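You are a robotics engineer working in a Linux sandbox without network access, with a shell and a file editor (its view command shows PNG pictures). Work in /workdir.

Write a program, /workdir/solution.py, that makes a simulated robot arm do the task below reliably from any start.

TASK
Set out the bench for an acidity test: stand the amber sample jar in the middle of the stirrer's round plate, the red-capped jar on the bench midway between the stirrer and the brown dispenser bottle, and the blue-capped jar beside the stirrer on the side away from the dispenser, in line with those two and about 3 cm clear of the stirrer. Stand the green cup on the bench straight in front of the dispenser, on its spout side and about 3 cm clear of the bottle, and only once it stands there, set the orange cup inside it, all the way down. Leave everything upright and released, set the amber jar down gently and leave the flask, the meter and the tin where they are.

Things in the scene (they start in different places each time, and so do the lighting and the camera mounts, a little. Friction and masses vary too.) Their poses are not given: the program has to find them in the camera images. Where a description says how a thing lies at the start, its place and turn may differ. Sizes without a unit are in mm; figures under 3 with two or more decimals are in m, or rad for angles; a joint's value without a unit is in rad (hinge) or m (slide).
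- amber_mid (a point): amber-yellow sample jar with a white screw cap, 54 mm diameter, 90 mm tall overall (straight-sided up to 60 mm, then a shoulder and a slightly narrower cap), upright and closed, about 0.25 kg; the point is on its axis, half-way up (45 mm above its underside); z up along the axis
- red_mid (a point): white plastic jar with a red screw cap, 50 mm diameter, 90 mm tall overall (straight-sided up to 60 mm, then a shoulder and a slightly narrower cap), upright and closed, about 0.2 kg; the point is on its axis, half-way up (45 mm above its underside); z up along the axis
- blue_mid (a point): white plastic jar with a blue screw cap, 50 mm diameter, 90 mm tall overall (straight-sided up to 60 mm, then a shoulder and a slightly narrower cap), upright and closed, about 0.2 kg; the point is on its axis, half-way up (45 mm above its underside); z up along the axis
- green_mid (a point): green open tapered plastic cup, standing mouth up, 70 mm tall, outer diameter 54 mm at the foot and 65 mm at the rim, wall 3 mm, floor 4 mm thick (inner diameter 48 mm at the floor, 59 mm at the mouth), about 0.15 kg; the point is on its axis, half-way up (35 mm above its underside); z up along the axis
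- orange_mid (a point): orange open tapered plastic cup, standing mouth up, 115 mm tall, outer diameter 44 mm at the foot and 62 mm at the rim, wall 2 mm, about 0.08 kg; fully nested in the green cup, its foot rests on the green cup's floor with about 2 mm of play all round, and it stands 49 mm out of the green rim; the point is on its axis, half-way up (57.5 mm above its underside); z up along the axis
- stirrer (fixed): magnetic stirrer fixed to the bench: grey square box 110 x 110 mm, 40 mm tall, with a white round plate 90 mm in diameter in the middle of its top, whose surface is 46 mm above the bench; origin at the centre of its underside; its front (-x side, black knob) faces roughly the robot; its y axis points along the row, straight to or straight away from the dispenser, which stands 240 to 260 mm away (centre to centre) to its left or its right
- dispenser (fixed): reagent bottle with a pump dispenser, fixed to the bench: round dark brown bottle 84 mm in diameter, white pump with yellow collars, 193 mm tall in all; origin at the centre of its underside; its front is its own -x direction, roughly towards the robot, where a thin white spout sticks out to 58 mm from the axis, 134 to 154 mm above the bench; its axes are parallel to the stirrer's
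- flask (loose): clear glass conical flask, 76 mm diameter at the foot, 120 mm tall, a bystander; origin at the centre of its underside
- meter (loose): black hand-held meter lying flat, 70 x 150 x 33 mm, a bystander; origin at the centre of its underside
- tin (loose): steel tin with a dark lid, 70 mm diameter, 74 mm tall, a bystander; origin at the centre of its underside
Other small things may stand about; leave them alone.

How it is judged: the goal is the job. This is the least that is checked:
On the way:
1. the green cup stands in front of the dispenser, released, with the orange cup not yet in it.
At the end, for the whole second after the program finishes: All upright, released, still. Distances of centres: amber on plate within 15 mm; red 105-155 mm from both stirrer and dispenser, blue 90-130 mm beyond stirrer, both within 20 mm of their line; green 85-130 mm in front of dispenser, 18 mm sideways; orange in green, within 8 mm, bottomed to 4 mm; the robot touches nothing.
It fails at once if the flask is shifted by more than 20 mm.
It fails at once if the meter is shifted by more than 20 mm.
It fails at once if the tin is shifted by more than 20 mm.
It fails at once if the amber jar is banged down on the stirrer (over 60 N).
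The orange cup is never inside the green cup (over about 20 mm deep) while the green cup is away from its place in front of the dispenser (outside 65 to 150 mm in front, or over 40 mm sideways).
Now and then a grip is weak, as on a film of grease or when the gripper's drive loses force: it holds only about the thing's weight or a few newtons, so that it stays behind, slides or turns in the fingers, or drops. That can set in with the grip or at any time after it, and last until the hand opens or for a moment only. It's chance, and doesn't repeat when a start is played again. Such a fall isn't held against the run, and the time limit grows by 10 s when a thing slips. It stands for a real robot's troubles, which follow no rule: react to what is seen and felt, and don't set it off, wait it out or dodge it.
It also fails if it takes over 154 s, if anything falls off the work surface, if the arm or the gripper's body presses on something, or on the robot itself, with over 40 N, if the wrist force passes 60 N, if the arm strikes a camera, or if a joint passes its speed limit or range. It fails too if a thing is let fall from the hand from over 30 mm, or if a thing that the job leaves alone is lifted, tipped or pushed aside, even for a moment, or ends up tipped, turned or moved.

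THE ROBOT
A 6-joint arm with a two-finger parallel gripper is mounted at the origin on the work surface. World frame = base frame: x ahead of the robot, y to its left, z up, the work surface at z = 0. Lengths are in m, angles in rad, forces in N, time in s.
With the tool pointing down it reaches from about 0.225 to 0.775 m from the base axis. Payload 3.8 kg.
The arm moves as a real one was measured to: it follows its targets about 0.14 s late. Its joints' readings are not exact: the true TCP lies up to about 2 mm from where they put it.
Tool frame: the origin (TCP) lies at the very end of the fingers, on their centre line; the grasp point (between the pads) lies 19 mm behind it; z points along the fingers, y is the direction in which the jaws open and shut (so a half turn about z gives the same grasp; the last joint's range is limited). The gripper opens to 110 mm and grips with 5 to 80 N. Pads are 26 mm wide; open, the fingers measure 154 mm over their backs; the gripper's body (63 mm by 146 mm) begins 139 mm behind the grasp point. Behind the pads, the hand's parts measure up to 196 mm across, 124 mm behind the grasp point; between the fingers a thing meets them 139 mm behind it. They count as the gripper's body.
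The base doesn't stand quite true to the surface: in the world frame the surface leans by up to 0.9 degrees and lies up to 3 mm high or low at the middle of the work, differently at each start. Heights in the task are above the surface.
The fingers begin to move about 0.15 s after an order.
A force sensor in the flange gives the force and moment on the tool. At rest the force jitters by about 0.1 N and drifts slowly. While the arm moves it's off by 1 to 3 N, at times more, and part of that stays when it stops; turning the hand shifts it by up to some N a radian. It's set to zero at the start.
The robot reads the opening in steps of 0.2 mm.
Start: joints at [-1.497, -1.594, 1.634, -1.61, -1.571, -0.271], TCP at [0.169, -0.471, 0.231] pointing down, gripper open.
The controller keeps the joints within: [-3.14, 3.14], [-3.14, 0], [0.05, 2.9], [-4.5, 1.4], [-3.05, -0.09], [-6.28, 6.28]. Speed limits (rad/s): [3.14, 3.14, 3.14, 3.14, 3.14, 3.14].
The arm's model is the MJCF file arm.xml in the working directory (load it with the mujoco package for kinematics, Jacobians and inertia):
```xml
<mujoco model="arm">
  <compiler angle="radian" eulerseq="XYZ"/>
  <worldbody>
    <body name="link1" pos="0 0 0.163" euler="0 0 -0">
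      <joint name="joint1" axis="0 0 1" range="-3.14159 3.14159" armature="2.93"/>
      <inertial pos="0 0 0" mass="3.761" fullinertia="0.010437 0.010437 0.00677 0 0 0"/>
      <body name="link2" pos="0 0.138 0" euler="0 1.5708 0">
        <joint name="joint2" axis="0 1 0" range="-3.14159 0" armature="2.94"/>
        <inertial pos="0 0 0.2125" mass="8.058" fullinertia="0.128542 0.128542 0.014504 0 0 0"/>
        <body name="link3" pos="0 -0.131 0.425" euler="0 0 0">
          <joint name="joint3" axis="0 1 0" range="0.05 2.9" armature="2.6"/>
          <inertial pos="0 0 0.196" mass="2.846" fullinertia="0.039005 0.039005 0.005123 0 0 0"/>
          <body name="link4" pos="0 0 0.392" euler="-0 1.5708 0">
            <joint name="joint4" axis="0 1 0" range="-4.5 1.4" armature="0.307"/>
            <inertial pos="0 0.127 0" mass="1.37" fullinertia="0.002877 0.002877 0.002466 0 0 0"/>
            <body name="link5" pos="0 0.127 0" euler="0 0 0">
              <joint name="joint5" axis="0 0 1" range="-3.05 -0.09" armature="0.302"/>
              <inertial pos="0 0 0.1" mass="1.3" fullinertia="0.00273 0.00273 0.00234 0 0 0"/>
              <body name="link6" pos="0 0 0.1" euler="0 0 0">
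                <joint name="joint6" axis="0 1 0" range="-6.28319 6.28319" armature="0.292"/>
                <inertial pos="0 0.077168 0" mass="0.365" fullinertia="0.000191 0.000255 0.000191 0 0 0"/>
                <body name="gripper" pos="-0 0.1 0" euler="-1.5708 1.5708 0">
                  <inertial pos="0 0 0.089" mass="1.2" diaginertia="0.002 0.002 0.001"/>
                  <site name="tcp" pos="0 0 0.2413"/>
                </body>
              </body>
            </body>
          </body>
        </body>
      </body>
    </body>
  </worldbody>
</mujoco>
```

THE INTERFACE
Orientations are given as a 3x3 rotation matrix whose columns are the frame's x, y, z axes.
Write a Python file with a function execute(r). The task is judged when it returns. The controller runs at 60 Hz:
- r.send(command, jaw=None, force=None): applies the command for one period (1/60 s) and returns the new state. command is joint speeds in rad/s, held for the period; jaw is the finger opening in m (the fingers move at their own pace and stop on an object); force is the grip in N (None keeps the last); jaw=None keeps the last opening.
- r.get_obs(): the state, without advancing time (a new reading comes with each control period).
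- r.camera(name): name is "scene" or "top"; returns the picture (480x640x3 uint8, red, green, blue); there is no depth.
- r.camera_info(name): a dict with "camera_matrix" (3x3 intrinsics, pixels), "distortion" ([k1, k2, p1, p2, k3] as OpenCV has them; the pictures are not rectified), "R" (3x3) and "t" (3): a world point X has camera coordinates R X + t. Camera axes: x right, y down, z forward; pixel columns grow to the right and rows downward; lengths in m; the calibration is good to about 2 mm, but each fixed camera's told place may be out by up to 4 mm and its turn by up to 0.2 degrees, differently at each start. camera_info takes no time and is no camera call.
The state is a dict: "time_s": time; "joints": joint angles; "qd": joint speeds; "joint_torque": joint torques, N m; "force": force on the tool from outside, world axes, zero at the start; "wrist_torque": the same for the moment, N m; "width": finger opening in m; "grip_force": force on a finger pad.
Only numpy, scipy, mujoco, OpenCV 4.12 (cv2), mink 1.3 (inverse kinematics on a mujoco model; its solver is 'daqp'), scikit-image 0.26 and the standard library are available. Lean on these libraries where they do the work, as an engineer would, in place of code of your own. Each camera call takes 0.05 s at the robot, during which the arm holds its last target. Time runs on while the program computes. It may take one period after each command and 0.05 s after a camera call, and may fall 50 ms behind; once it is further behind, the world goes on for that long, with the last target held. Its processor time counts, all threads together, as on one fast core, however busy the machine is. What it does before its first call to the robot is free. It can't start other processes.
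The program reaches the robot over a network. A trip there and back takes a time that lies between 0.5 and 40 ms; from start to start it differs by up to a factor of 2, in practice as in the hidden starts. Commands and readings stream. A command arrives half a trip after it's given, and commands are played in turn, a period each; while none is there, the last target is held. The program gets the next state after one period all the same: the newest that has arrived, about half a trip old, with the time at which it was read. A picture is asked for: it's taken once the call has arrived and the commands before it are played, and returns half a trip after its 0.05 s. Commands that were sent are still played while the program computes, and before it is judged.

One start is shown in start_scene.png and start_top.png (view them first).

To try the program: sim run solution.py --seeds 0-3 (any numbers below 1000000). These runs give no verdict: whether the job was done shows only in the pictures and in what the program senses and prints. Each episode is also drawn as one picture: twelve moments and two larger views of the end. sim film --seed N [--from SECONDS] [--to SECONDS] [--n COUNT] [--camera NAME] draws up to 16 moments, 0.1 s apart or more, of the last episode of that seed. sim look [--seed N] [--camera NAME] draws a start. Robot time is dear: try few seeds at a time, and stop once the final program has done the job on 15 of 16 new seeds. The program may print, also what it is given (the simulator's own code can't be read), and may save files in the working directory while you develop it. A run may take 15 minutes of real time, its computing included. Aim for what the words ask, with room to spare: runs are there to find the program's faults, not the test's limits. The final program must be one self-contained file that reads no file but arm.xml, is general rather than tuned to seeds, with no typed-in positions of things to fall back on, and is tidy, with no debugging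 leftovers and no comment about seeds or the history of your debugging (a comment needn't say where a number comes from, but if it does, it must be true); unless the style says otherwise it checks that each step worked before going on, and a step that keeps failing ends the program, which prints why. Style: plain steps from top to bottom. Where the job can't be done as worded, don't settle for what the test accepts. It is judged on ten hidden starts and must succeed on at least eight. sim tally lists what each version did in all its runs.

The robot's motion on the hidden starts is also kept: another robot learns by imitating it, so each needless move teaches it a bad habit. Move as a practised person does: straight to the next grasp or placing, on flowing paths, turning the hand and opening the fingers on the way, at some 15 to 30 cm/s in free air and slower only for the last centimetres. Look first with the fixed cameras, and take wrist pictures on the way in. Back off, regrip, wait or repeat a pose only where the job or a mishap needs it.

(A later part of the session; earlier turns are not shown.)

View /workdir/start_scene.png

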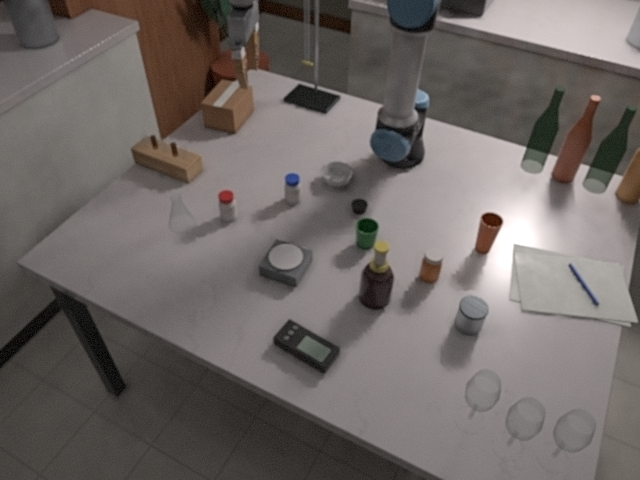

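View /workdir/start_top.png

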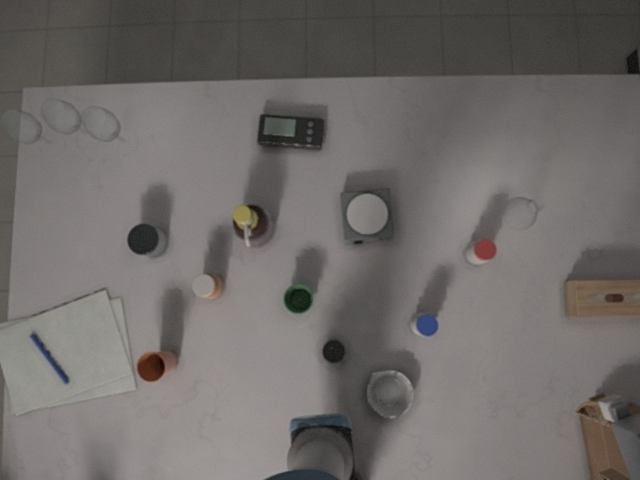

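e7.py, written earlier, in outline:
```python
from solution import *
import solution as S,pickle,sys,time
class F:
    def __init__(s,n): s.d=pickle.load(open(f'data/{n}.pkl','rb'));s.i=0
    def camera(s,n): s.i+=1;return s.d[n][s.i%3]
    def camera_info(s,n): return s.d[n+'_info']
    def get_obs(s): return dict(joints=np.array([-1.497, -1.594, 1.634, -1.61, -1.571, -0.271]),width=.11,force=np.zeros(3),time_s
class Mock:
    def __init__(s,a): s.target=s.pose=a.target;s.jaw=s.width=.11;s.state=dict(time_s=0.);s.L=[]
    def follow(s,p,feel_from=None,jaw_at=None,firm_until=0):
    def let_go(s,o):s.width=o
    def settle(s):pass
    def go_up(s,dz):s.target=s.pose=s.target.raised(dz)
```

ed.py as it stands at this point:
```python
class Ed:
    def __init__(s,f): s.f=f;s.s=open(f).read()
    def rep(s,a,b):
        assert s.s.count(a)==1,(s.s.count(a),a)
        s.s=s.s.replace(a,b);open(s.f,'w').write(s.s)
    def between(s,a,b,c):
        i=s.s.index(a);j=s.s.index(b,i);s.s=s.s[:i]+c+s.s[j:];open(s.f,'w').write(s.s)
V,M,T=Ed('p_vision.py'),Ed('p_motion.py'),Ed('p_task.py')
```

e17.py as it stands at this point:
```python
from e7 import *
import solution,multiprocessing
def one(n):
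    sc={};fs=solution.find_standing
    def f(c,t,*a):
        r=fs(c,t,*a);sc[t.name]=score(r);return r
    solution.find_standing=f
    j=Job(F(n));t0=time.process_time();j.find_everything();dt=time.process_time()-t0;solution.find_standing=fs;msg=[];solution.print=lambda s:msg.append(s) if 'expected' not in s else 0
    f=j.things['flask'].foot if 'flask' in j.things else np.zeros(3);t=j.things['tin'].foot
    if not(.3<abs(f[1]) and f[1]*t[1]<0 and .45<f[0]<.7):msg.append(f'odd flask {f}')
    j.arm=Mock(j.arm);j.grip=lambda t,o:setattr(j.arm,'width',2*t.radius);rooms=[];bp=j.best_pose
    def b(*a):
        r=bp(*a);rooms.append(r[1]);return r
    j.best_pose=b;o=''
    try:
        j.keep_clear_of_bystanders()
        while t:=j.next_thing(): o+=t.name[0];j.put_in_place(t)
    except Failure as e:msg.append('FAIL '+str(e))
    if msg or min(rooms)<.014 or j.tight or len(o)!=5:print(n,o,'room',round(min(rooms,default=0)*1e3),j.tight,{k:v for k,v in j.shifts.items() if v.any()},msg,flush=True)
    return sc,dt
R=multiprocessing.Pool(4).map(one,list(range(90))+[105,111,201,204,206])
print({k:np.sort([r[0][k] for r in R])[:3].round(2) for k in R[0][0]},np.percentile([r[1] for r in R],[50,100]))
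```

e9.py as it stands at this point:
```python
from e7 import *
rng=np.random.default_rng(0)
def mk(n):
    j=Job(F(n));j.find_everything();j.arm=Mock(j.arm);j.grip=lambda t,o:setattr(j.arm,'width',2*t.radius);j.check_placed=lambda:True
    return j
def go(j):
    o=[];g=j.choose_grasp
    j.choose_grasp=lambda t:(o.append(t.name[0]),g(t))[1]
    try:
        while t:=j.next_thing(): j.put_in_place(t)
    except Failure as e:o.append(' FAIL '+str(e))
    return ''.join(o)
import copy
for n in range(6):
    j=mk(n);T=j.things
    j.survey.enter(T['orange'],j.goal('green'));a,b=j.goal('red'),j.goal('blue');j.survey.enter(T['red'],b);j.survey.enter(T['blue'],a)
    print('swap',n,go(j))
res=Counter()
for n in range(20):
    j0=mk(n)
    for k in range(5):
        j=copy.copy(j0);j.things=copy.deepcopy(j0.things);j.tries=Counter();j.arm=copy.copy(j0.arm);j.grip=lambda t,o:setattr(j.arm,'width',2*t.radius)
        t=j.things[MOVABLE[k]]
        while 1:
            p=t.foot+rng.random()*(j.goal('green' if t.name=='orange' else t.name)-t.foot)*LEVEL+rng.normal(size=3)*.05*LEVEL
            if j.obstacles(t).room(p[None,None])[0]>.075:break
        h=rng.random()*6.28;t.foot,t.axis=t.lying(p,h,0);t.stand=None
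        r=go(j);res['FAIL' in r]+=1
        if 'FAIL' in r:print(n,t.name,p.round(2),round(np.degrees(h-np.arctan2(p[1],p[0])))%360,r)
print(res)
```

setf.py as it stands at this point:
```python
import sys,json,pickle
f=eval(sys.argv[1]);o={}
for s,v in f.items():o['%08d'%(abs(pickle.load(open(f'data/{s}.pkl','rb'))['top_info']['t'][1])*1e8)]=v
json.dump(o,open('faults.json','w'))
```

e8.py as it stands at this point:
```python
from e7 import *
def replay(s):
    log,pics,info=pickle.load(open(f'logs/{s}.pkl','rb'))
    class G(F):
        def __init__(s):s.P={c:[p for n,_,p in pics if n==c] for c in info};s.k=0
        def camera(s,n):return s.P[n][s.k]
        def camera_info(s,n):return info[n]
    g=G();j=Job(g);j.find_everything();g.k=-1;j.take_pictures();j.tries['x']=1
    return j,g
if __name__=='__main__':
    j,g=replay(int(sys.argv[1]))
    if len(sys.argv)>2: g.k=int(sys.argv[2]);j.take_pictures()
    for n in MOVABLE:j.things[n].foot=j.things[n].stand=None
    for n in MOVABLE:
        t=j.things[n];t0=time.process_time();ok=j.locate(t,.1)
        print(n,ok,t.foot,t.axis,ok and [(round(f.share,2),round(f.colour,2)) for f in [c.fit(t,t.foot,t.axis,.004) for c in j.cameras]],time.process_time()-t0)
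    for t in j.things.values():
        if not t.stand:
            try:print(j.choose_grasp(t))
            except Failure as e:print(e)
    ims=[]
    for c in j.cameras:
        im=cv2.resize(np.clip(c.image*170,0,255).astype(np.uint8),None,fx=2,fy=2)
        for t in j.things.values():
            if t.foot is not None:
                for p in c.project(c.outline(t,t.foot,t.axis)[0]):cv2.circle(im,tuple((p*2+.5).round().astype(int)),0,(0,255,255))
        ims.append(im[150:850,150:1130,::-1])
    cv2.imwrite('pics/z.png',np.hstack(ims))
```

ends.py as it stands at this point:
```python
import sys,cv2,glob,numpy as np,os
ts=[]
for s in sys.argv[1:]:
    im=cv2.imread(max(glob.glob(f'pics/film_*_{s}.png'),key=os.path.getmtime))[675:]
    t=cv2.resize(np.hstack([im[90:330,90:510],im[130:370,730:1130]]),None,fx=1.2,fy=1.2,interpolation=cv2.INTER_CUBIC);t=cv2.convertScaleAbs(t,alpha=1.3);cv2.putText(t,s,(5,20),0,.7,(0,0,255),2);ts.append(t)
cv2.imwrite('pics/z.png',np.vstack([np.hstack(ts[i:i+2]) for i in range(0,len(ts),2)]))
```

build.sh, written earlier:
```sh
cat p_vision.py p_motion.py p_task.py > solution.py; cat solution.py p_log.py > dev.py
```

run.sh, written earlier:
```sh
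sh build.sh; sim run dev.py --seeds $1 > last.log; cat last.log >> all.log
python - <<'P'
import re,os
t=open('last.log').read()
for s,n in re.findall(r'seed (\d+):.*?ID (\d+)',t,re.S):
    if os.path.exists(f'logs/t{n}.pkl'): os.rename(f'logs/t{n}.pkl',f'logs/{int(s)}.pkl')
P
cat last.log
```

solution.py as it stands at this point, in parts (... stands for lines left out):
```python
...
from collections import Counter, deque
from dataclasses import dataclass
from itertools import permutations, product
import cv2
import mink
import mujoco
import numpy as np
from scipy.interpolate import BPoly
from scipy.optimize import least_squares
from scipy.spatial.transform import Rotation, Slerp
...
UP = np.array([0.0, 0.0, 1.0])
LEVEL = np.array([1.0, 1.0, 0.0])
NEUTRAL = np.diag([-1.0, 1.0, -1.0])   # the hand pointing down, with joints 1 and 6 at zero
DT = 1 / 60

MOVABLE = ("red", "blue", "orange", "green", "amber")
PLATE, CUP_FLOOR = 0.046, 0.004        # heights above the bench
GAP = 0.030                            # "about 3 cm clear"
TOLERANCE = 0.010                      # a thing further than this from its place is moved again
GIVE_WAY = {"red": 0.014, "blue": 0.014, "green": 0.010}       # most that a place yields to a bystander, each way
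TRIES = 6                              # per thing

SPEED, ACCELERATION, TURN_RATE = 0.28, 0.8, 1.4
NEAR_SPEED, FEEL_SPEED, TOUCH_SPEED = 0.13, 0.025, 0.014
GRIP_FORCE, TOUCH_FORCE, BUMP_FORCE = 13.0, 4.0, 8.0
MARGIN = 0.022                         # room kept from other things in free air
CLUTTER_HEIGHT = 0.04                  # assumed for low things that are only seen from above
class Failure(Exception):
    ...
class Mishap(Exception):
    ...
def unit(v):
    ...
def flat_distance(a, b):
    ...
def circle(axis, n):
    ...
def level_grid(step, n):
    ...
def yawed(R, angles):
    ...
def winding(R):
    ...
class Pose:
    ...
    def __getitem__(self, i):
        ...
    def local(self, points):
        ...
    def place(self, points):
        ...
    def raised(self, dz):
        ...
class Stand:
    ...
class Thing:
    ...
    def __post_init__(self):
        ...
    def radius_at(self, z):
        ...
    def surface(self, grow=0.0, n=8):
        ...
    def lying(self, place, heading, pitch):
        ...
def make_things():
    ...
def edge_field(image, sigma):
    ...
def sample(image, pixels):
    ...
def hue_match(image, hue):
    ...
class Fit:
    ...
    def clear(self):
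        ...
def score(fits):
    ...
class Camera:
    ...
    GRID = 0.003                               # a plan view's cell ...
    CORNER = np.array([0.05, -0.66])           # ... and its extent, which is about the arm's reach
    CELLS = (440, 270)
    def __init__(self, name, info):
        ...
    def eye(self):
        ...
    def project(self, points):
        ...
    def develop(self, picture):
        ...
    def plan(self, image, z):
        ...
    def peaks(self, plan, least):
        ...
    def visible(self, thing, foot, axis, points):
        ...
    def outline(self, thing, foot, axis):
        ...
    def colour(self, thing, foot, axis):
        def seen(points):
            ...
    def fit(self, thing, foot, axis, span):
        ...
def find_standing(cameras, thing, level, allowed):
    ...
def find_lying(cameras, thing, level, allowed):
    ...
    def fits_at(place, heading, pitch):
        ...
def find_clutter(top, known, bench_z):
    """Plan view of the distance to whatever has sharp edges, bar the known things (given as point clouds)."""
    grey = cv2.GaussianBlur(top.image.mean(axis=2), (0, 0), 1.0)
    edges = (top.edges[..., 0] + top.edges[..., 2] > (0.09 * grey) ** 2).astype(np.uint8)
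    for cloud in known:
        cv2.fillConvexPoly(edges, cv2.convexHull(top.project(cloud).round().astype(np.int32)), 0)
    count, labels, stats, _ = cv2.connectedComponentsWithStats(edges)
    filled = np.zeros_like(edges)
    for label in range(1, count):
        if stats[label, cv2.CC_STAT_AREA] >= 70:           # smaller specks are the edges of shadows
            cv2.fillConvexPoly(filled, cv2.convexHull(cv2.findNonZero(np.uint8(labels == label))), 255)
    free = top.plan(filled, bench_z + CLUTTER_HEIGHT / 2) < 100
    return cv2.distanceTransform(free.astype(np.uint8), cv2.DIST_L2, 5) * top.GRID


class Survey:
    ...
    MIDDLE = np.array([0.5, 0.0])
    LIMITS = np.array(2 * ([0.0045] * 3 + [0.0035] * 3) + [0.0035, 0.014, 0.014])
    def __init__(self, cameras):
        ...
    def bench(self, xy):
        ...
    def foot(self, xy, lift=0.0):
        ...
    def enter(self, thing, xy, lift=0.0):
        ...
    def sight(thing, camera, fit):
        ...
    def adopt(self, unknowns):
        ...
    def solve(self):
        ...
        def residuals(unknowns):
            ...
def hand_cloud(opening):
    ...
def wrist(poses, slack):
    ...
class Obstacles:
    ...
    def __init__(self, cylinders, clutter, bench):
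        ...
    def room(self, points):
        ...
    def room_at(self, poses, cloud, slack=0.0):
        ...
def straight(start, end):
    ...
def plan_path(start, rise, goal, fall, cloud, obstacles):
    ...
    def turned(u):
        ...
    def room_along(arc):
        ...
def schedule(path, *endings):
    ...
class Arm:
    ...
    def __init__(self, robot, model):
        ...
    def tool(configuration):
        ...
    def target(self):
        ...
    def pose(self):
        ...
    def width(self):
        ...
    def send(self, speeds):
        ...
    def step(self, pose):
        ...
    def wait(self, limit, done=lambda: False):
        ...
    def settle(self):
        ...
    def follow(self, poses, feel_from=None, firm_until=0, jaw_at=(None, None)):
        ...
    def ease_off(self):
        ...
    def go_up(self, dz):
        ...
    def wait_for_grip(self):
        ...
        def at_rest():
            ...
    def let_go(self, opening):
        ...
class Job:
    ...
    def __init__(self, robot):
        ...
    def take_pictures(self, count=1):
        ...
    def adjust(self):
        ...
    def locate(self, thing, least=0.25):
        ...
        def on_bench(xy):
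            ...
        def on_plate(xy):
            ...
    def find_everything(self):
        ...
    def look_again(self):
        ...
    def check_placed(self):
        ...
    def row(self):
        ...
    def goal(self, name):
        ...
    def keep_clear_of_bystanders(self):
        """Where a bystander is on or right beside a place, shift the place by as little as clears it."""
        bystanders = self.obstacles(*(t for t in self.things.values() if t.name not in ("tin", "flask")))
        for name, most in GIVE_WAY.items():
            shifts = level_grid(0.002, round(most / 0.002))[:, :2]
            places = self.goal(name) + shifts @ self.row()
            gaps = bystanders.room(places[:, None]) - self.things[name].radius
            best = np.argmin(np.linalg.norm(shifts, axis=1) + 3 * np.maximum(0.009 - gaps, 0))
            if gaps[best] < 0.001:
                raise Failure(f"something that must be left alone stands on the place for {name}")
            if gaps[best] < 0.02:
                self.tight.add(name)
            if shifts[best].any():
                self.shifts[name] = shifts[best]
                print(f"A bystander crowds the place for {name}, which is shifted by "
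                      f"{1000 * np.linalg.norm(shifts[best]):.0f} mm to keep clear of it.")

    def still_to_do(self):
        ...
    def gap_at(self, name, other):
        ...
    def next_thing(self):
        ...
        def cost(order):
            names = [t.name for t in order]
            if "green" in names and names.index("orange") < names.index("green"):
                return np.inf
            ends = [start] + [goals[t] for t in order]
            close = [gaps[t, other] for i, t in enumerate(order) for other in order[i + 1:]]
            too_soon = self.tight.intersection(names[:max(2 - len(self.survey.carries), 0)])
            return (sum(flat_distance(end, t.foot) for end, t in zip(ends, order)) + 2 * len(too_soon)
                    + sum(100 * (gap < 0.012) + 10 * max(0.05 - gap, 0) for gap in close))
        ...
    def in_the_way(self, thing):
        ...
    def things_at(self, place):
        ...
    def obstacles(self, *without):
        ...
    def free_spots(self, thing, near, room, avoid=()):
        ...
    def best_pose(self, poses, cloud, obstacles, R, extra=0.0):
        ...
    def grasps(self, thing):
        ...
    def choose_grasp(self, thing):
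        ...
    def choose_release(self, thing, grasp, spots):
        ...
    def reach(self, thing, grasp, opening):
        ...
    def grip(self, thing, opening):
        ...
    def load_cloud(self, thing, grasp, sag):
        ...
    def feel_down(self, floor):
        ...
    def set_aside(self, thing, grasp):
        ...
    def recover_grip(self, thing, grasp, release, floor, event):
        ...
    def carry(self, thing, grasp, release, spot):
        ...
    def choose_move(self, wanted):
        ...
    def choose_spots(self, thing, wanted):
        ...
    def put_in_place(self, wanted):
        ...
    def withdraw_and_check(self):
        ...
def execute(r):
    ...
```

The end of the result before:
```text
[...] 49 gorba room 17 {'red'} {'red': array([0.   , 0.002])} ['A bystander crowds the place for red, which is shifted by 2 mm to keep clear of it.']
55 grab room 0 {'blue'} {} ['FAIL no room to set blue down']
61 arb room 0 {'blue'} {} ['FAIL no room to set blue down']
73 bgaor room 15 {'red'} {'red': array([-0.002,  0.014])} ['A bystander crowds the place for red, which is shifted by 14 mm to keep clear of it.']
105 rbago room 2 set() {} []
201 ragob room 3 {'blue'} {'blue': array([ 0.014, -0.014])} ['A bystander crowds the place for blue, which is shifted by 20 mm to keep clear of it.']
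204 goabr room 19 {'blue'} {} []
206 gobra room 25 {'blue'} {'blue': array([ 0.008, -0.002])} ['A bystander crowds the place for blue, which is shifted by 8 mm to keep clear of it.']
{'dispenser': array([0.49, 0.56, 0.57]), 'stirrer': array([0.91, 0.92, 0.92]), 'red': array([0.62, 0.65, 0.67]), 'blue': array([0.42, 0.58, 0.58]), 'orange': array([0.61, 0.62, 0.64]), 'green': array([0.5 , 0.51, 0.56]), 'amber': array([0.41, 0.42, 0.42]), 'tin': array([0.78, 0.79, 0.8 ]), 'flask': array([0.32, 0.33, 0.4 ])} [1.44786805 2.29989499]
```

```bash
cd /workdir; cat > e18.py <<'E'
from e7 import *
ts=[]
for n in (55,61,105,9,23,201):
    j=Job(F(n));j.find_everything();c=j.cameras[0]
    im=np.clip(c.plan(c.image,.02)*150,0,255).astype(np.uint8);im[j.clutter==0,0]=255;ts.append(im[::-1,::-1,::-1])
cv2.imwrite('pics/z.png',cv2.resize(np.vstack([np.hstack(ts[:3]),np.hstack(ts[3:])]),None,fx=1.5,fy=1.5))
E
python e18.py
```

View /workdir/pics/z.png

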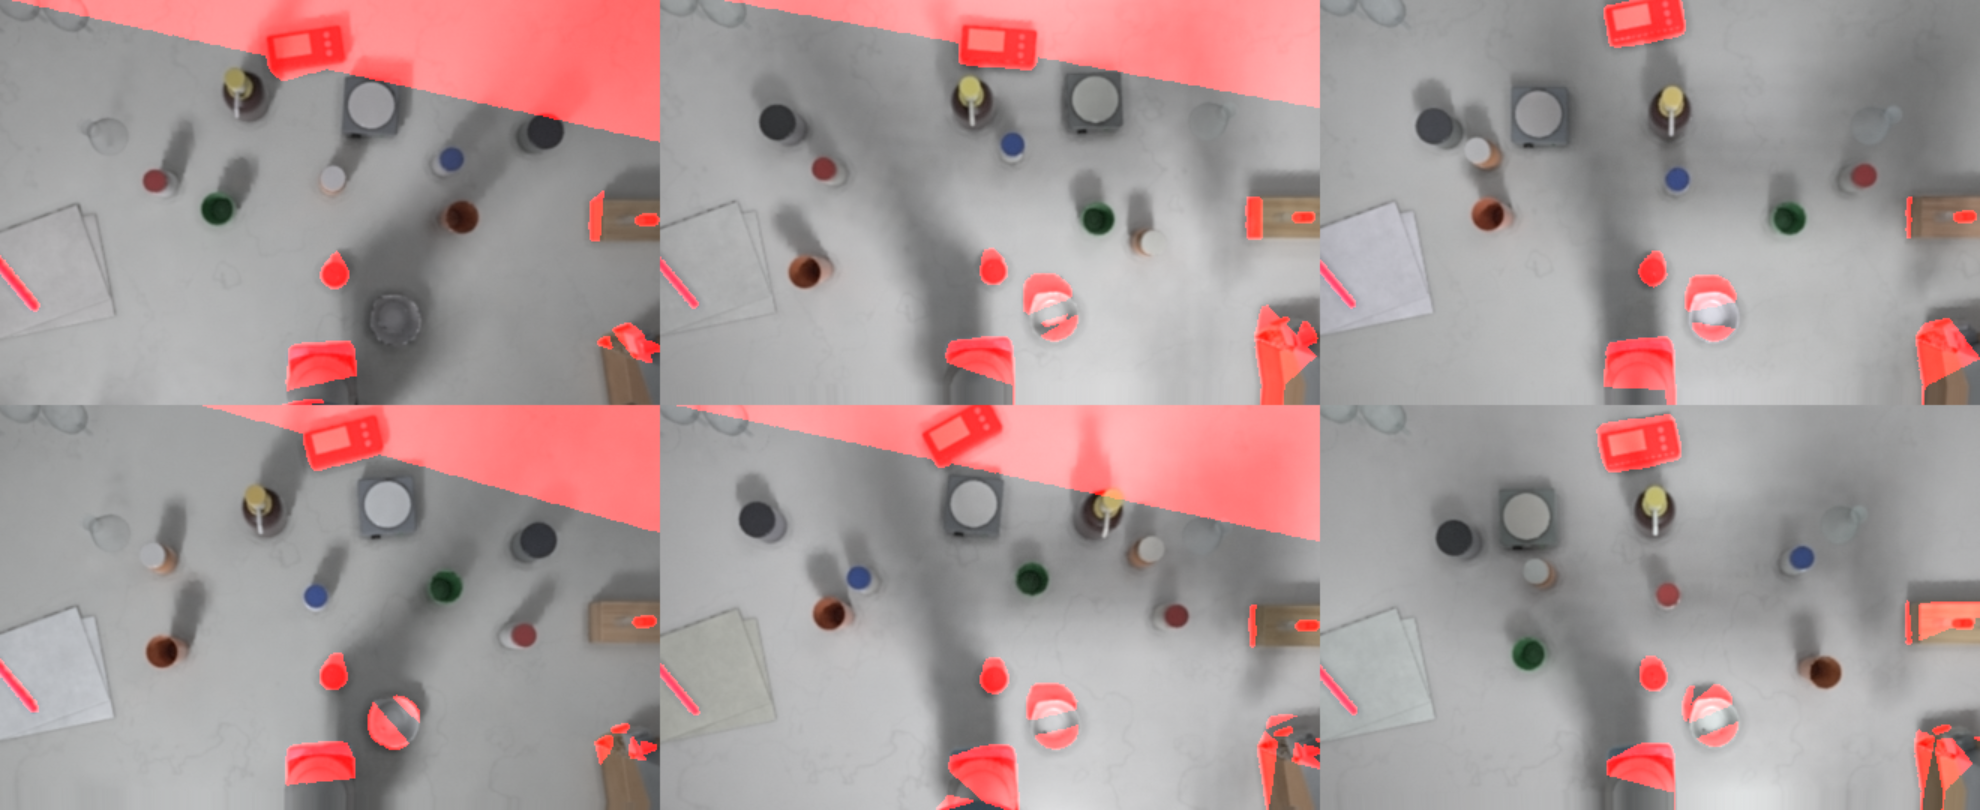

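```bash
cd /workdir; python - <<'E'
from ed import *
V.between("    filled = np.zeros_like","    free = top.plan",'''    edges[stats[labels, cv2.CC_STAT_AREA] < 70] = 0        # specks along the edges of shadows
    for label in range(1, count):
        _, _, width, height, area = stats[label]
        if area >= 70 and max(width, height) < 120:        # a thing's outline, not the bench's edge
            cv2.fillConvexPoly(edges, cv2.convexHull(cv2.findNonZero(np.uint8(labels == label))), 1)
''')
V.rep("top.plan(filled, ","top.plan(edges * 255, ")
T.rep("                self.tight.add(name)\n","                self.tight.add(name)\n                self.things[name].let_go_width -= 0.008\n")
T.rep("10 * max(0.05 - gap, 0)","30 * max(0.05 - gap, 0)")
V.rep("0.010}       # most that a place yields to a bystander, each way","0.010}   # most that a place yields to a bystander, each way")
E
sh build.sh; OMP_NUM_THREADS=1 python e17.py; awk 'length>120' solution.py;  OMP_NUM_THREADS=1 python e9.py | tail -2; python setf.py "{}"; for s in 201 206 73; do sh run.sh $s | grep -v -e printed -e ' [-+][0-3] mm from'; done
cat > e19.py <<'E'
from e8 import *
for s in map(int,sys.argv[1:]):
    j,g=replay(s);c=j.cameras[1];c.screen=None;g.k=0;j.take_pictures();a={n:c.fit(j.things[n],j.things[n].foot,UP,.004).foot for n in ('tin','flask')};i0=c.image.copy()
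    g.k=-1;j.take_pictures();print(s,{n:round(1e3*flat_distance(c.fit(j.things[n],f,UP,.01).foot,f),1) for n,f in a.items()})
    top=j.cameras[0];g.k=0;j.take_pictures();b=top.fit(j.things['tin'],j.things['tin'].foot,UP,.004).foot;m0=top.image.copy()
    for k in range(3,len(g.P['top'])):
        g.k=k;j.take_pictures();f=top.fit(j.things['tin'],b,UP,.008);print('  top',k,round(f.share,2),round(1e3*flat_distance(f.foot,b),1),end='')
    print()
E
python e19.py 201 206; python ends.py 201 206 73 73
```

View /workdir/pics/z.png

```text
11 rbgao room 12 set() {} []
30 rgoba room 13 set() {} []
38 rgoba room 17 {'blue'} {'blue': array([0.002, 0.   ])} ['A bystander crowds the place for blue, which is shifted by 2 mm to keep clear of it.']
29 agrbo room 21 {'red'} {'red': array([0.004, 0.004])} ['A bystander crowds the place for red, which is shifted by 6 mm to keep clear of it.']
49 gorba room 20 {'red'} {'red': array([0.   , 0.002])} ['A bystander crowds the place for red, which is shifted by 2 mm to keep clear of it.']
73 bgaor room 16 {'red'} {'red': array([-0.002,  0.014])} ['A bystander crowds the place for red, which is shifted by 14 mm to keep clear of it.']
201 ragob room 5 {'blue'} {'blue': array([ 0.014, -0.014])} ['A bystander crowds the place for blue, which is shifted by 20 mm to keep clear of it.']
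204 goabr room 18 {'blue'} {} []
206 gobra room 23 {'blue'} {'blue': array([ 0.008, -0.002])} ['A bystander crowds the place for blue, which is shifted by 8 mm to keep clear of it.']
{'dispenser': array([0.49, 0.56, 0.57]), 'stirrer': array([0.91, 0.92, 0.92]), 'red': array([0.62, 0.65, 0.67]), 'blue': array([0.42, 0.58, 0.58]), 'orange': array([0.61, 0.62, 0.64]), 'green': array([0.5 , 0.51, 0.56]), 'amber': array([0.41, 0.42, 0.42]), 'tin': array([0.78, 0.79, 0.8 ]), 'flask': array([0.32, 0.33, 0.4 ])} [1.07007191 2.19340253]
swap 5 oabrbgo
Counter({False: 100})
seed 201: ran (32.02 s, 0.78 s of it while the program computed)
  peaks (forces smoothed over 0.04 s; joint_speed as a share of its limit): {'wrist_N': 13.83, 'joint_speed': 0.38}
    A bystander crowds the place for blue, which is shifted by 20 mm to keep clear of it.
    Done. Distances from their places, in mm: red 1, blue 3, orange 0, green 2, amber 0
    ID 59016718
seed 201 drawn, picture: /workdir/pics/film_163_201.png
1 run
seed 206: ran (28.97 s, 0.36 s of it while the program computed)
  peaks (forces smoothed over 0.04 s; joint_speed as a share of its limit): {'wrist_N': 14.79, 'joint_speed': 0.6}
    A bystander crowds the place for blue, which is shifted by 8 mm to keep clear of it.
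    Done. Distances from their places, in mm: red 0, blue 1, orange 2, green 3, amber 1
    ID 59371680
seed 206 drawn, picture: /workdir/pics/film_164_206.png
1 run
seed 73: ran (32.01 s, 0.4 s of it while the program computed)
  peaks (forces smoothed over 0.04 s; joint_speed as a share of its limit): {'wrist_N': 11.58, 'joint_speed': 0.59}
    A bystander crowds the place for red, which is shifted by 14 mm to keep clear of it.
    Done. Distances from their places, in mm: red 1, blue 0, orange 1, green 2, amber 2
    ID 56727150
seed 73 drawn, picture: /workdir/pics/film_165_73.png
1 run
201 {'tin': np.float64(0.9), 'flask': np.float64(2.9)}
  top 3 0.45 0.6  top 4 0.89 0.4  top 5 0.92 0.0  top 6 0.94 0.4  top 7 0.64 0.8
206 {'tin': np.float64(0.4), 'flask': np.float64(2.0)}
  top 3 0.93 0.0  top 4 0.92 0.4  top 5 0.79 0.8  top 6 0.82 0.8  top 7 0.17 2.3
```

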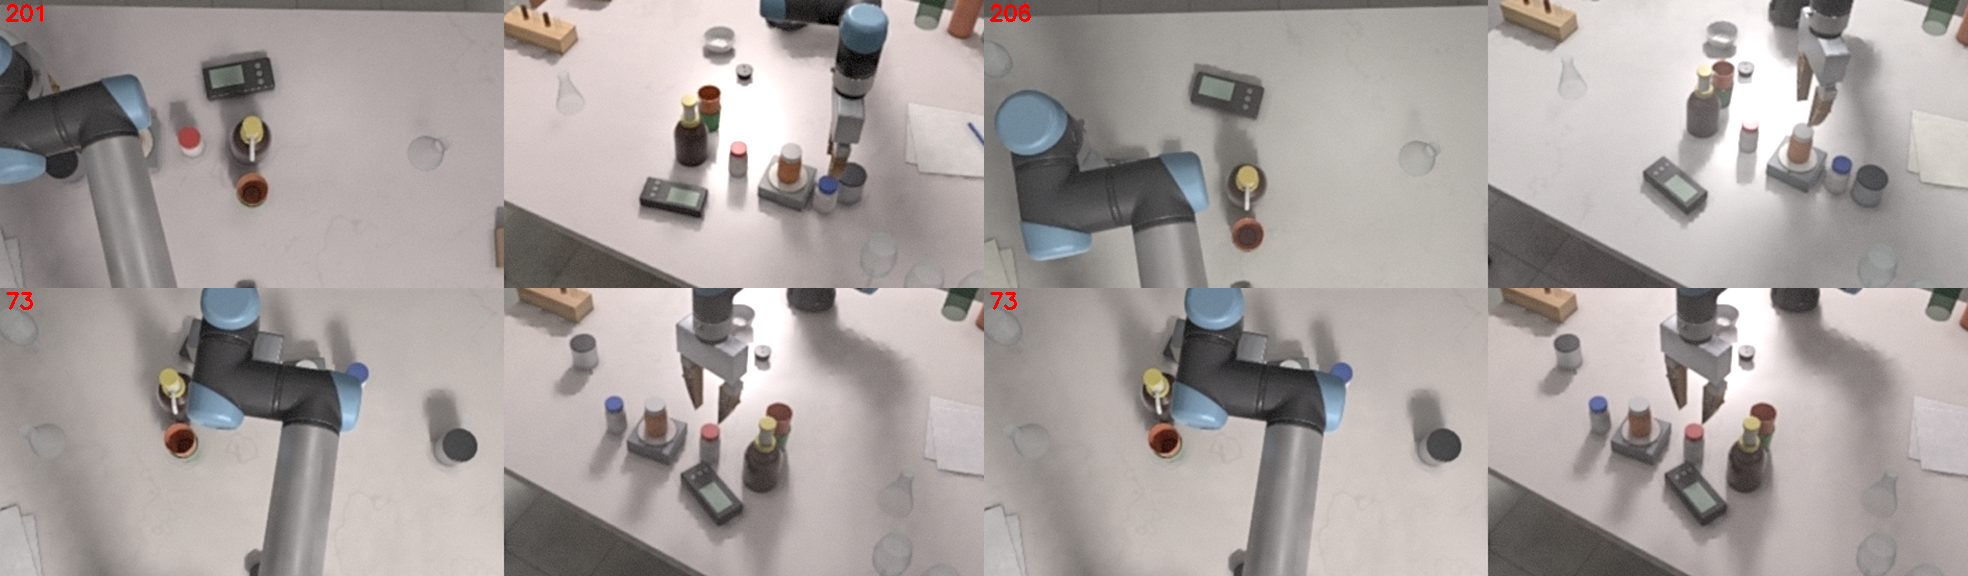

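```bash
cd /workdir; md5sum solution.py; sim run solution.py --seeds 300-307 > f1.log; sim run solution.py --seeds 308-315 > f2.log; cat f1.log f2.log | grep -v -e 'printed' -e drawn -e ' [-+][0-3] mm from' | sed 's/(forces.*limit)//'
cat > diff.py <<'E'
import sys,subprocess,cv2,numpy as np
ts=[]
for s in sys.argv[1:]:
    f=subprocess.run(f'sim film --seed {s} --from 0 --to 200 --n 2 --camera scene',shell=True,capture_output=True,text=True).stdout.split()[-1]
    im=cv2.imread(f);w=im.shape[1]//2;a,b=im[:w*3//4,:w],im[:w*3//4,w:]
    k=w/600;c=lambda x:cv2.resize(x[int(110*k):int(390*k),int(100*k):int(540*k)],(440,280))
    g=lambda x:(lambda y:y-cv2.GaussianBlur(y,(0,0),4))(cv2.GaussianBlur(c(x).mean(2),(0,0),.8))
    ga,gb=[np.clip(128+3*g(x),0,255) for x in (a,b)]
    t=np.hstack([cv2.convertScaleAbs(c(b),alpha=1.2),np.dstack([gb,gb,ga]).astype(np.uint8)]);cv2.putText(t,s,(5,20),0,.7,(0,0,255),2);ts.append(t)
for k in (0,1):cv2.imwrite(f'pics/d{k}.png',np.vstack([np.hstack(ts[i:i+2]) for i in range(8*k,8*k+8,2)]))
E
python diff.py $(seq 300 315)
```

View /workdir/pics/d0.png

View /workdir/pics/d1.png

```text
13d6c365d5363d594856584e1a8ec8d7  solution.py
seed 300: ran (31.14 s, 0.62 s of it while the program computed)
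  peaks : {'wrist_N': 13.49, 'joint_speed': 0.44}
    Done. Distances from their places, in mm: red 1, blue 1, orange 0, green 1, amber 1
seed 301: ran (33.74 s, 0.53 s of it while the program computed)
  peaks : {'wrist_N': 12.14, 'joint_speed': 0.5}
    The grip on red gave way; it was set down for a fresh one.
    Done. Distances from their places, in mm: red 1, blue 2, orange 3, green 3, amber 2
seed 302: ran (33.2 s, 0.93 s of it while the program computed)
  peaks : {'wrist_N': 12.45, 'joint_speed': 0.42}
    Done. Distances from their places, in mm: red 1, blue 1, orange 1, green 1, amber 3
seed 303: ran (36.94 s, 0.73 s of it while the program computed)
  peaks : {'wrist_N': 21.75, 'joint_speed': 0.55}
    The grip on red gave way; it was set down for a fresh one.
    Early touch with blue just above its spot; lowering it by feel.
     28.5 s: blue set down, +15 mm from the expected height.
    Done. Distances from their places, in mm: red 4, blue 1, orange 0, green 2, amber 2
seed 304: ran (32.78 s, 0.73 s of it while the program computed)
  peaks : {'wrist_N': 13.17, 'joint_speed': 0.49}
     12.5 s: green set down, -6 mm from the expected height.
    Done. Distances from their places, in mm: red 0, blue 1, orange 0, green 1, amber 1
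seed 305: ran (31.4 s, 0.76 s of it while the program computed)
  peaks : {'wrist_N': 13.73, 'joint_speed': 0.54}
    Done. Distances from their places, in mm: red 5, blue 4, orange 0, green 4, amber 1
seed 306: ran (29.76 s, 1.49 s of it while the program computed)
  peaks : {'wrist_N': 14.3, 'joint_speed': 0.48}
    Done. Distances from their places, in mm: red 1, blue 1, orange 2, green 2, amber 1
seed 307: ran (32.03 s, 0.69 s of it while the program computed)
  peaks : {'wrist_N': 12.85, 'joint_speed': 0.46}
     29.6 s: orange set down, -4 mm from the expected height.
    Done. Distances from their places, in mm: red 1, blue 1, orange 0, green 3, amber 2
8 run
seed 308: ran (41.44 s, 0.57 s of it while the program computed)
  peaks : {'wrist_N': 15.34, 'joint_speed': 0.4}
    The grip on amber gave way; it was set down for a fresh one.
    The grip on orange gave way; it was set down for a fresh one.
    Done. Distances from their places, in mm: red 1, blue 1, orange 0, green 4, amber 2
seed 309: ran (33.42 s, 0.78 s of it while the program computed)
  peaks : {'wrist_N': 13.09, 'joint_speed': 0.45}
    Done. Distances from their places, in mm: red 7, blue 1, orange 1, green 2, amber 7
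seed 310: ran (30.27 s, 0.49 s of it while the program computed)
  peaks : {'wrist_N': 16.83, 'joint_speed': 0.56}
    Done. Distances from their places, in mm: red 2, blue 2, orange 3, green 4, amber 3
seed 311: ran (34.25 s, 0.49 s of it while the program computed)
  peaks : {'wrist_N': 16.24, 'joint_speed': 0.5}
    The grip on blue gave way; it was set down for a fresh one.
    Done. Distances from their places, in mm: red 2, blue 6, orange 4, green 1, amber 2
seed 312: ran (35.43 s, 0.48 s of it while the program computed)
  peaks : {'wrist_N': 13.08, 'joint_speed': 0.44}
    The grip on red gave way; it was set down for a fresh one.
    Done. Distances from their places, in mm: red 1, blue 8, orange 0, green 5, amber 2
seed 313: ran (29.95 s, 0.21 s of it while the program computed)
  peaks : {'wrist_N': 13.14, 'joint_speed': 0.55}
    Done. Distances from their places, in mm: red 4, blue 1, orange 1, green 2, amber 5
seed 314: ran (36.83 s, 0.3 s of it while the program computed)
  peaks : {'wrist_N': 13.77, 'joint_speed': 0.45}
     17.8 s: blue set down, +4 mm from the expected height.
    The grip on amber gave way; it was set down for a fresh one.
    Done. Distances from their places, in mm: red 2, blue 2, orange 0, green 2, amber 1
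seed 315: ran (32.92 s, 0.43 s of it while the program computed)
  peaks : {'wrist_N': 11.67, 'joint_speed': 0.53}
    Done. Distances from their places, in mm: red 2, blue 2, orange 1, green 3, amber 1
8 run
```

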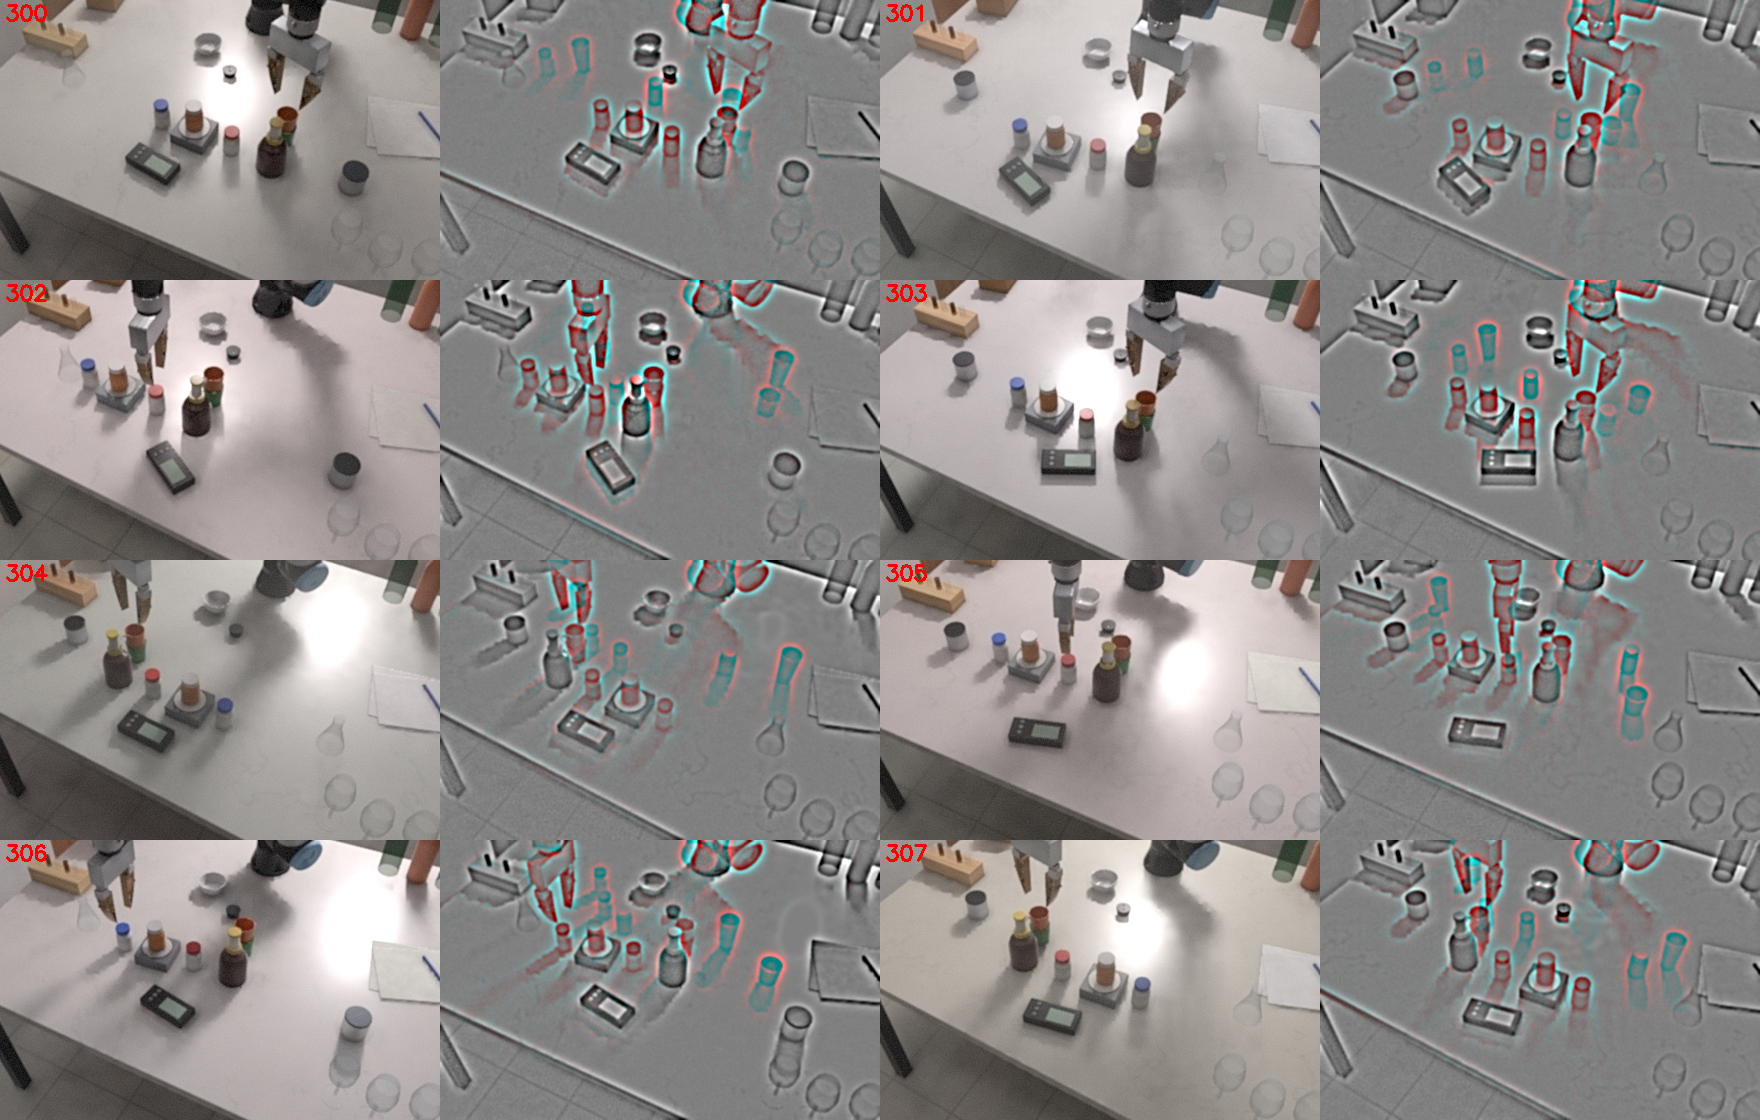

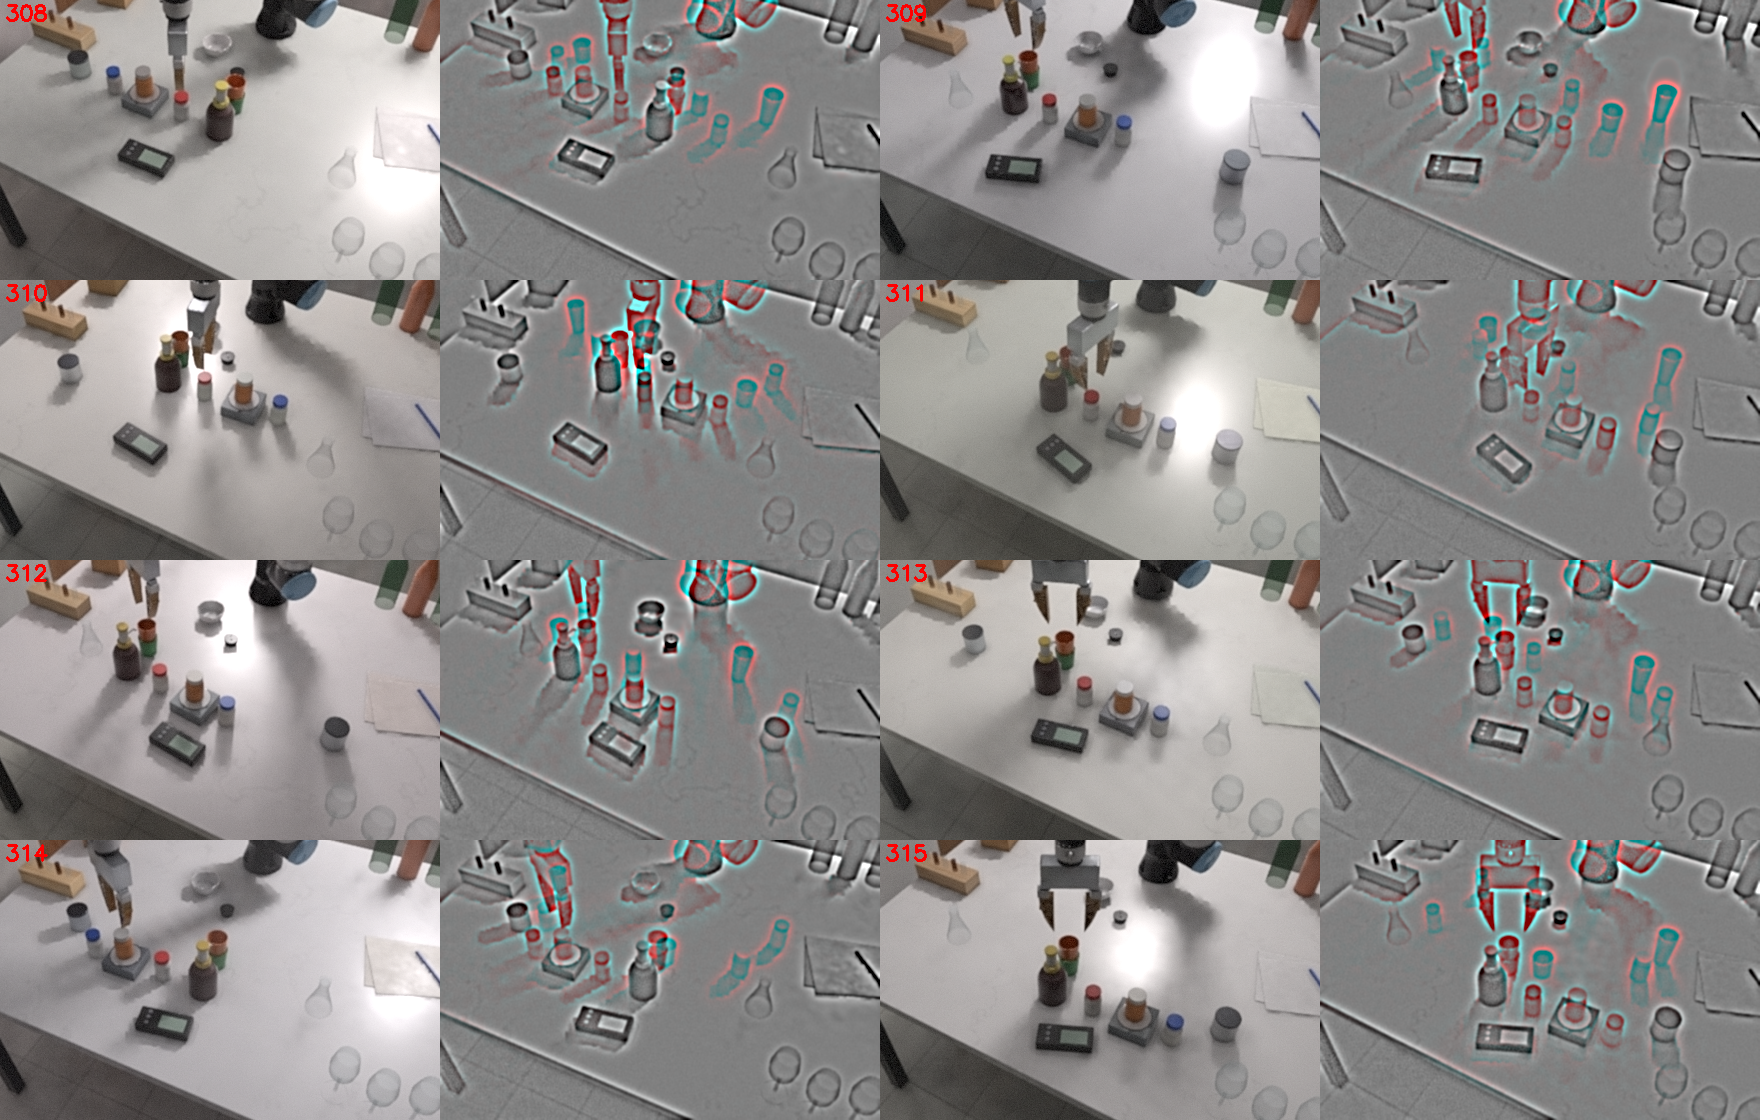

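```bash
cd /workdir; mkdir -p dev; mv e*.py p_*.py plot.py diff.py setf.py grab.py dev.py *.sh *.log *.bak *.pkl faults.json data logs dev/ ; rm -rf __pycache__; md5sum solution.py; grep -n -i -e seed -e 'open(' -e pickle solution.py; ls; sim tally solution.py | tail -8
```

```text
13d6c365d5363d594856584e1a8ec8d7  solution.py
arm.xml
dev
pics
solution.py
start_scene.png
start_top.png
version 6, dev.py: 4 runs, on seeds 16,19-21; peak wrist force 21 N, highest fall 71 mm, largest shift of a thing to be left alone 0 mm
version 7, dev.py: 3 runs, on seeds 20,22-23; peak wrist force 51 N, highest fall 72 mm, largest shift of a thing to be left alone 0 mm
version 8, dev.py: 5 runs, on seeds 20,24-27; peak wrist force 19 N, highest fall 79 mm, largest shift of a thing to be left alone 0 mm
version 9, dev.py: 2 runs, on seeds 26,28; peak wrist force 23 N, highest fall 61 mm, largest shift of a thing to be left alone 0 mm
version 10, solution.py: 16 runs, on seeds 100-115; peak wrist force 42 N, highest fall 0 mm, largest shift of a thing to be left alone 0 mm
version 11, solution.py: 16 runs, on seeds 200-215; peak wrist force 26 N, highest fall 0 mm, largest shift of a thing to be left alone 6 mm
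version 12, dev.py: 3 runs, on seeds 73,201,206; peak wrist force 15 N, highest fall 0 mm, largest shift of a thing to be left alone 0 mm
version 13, solution.py as it stands: 16 runs, on seeds 300-315; peak wrist force 22 N, highest fall 0 mm, largest shift of a thing to be left alone 0 mm
```

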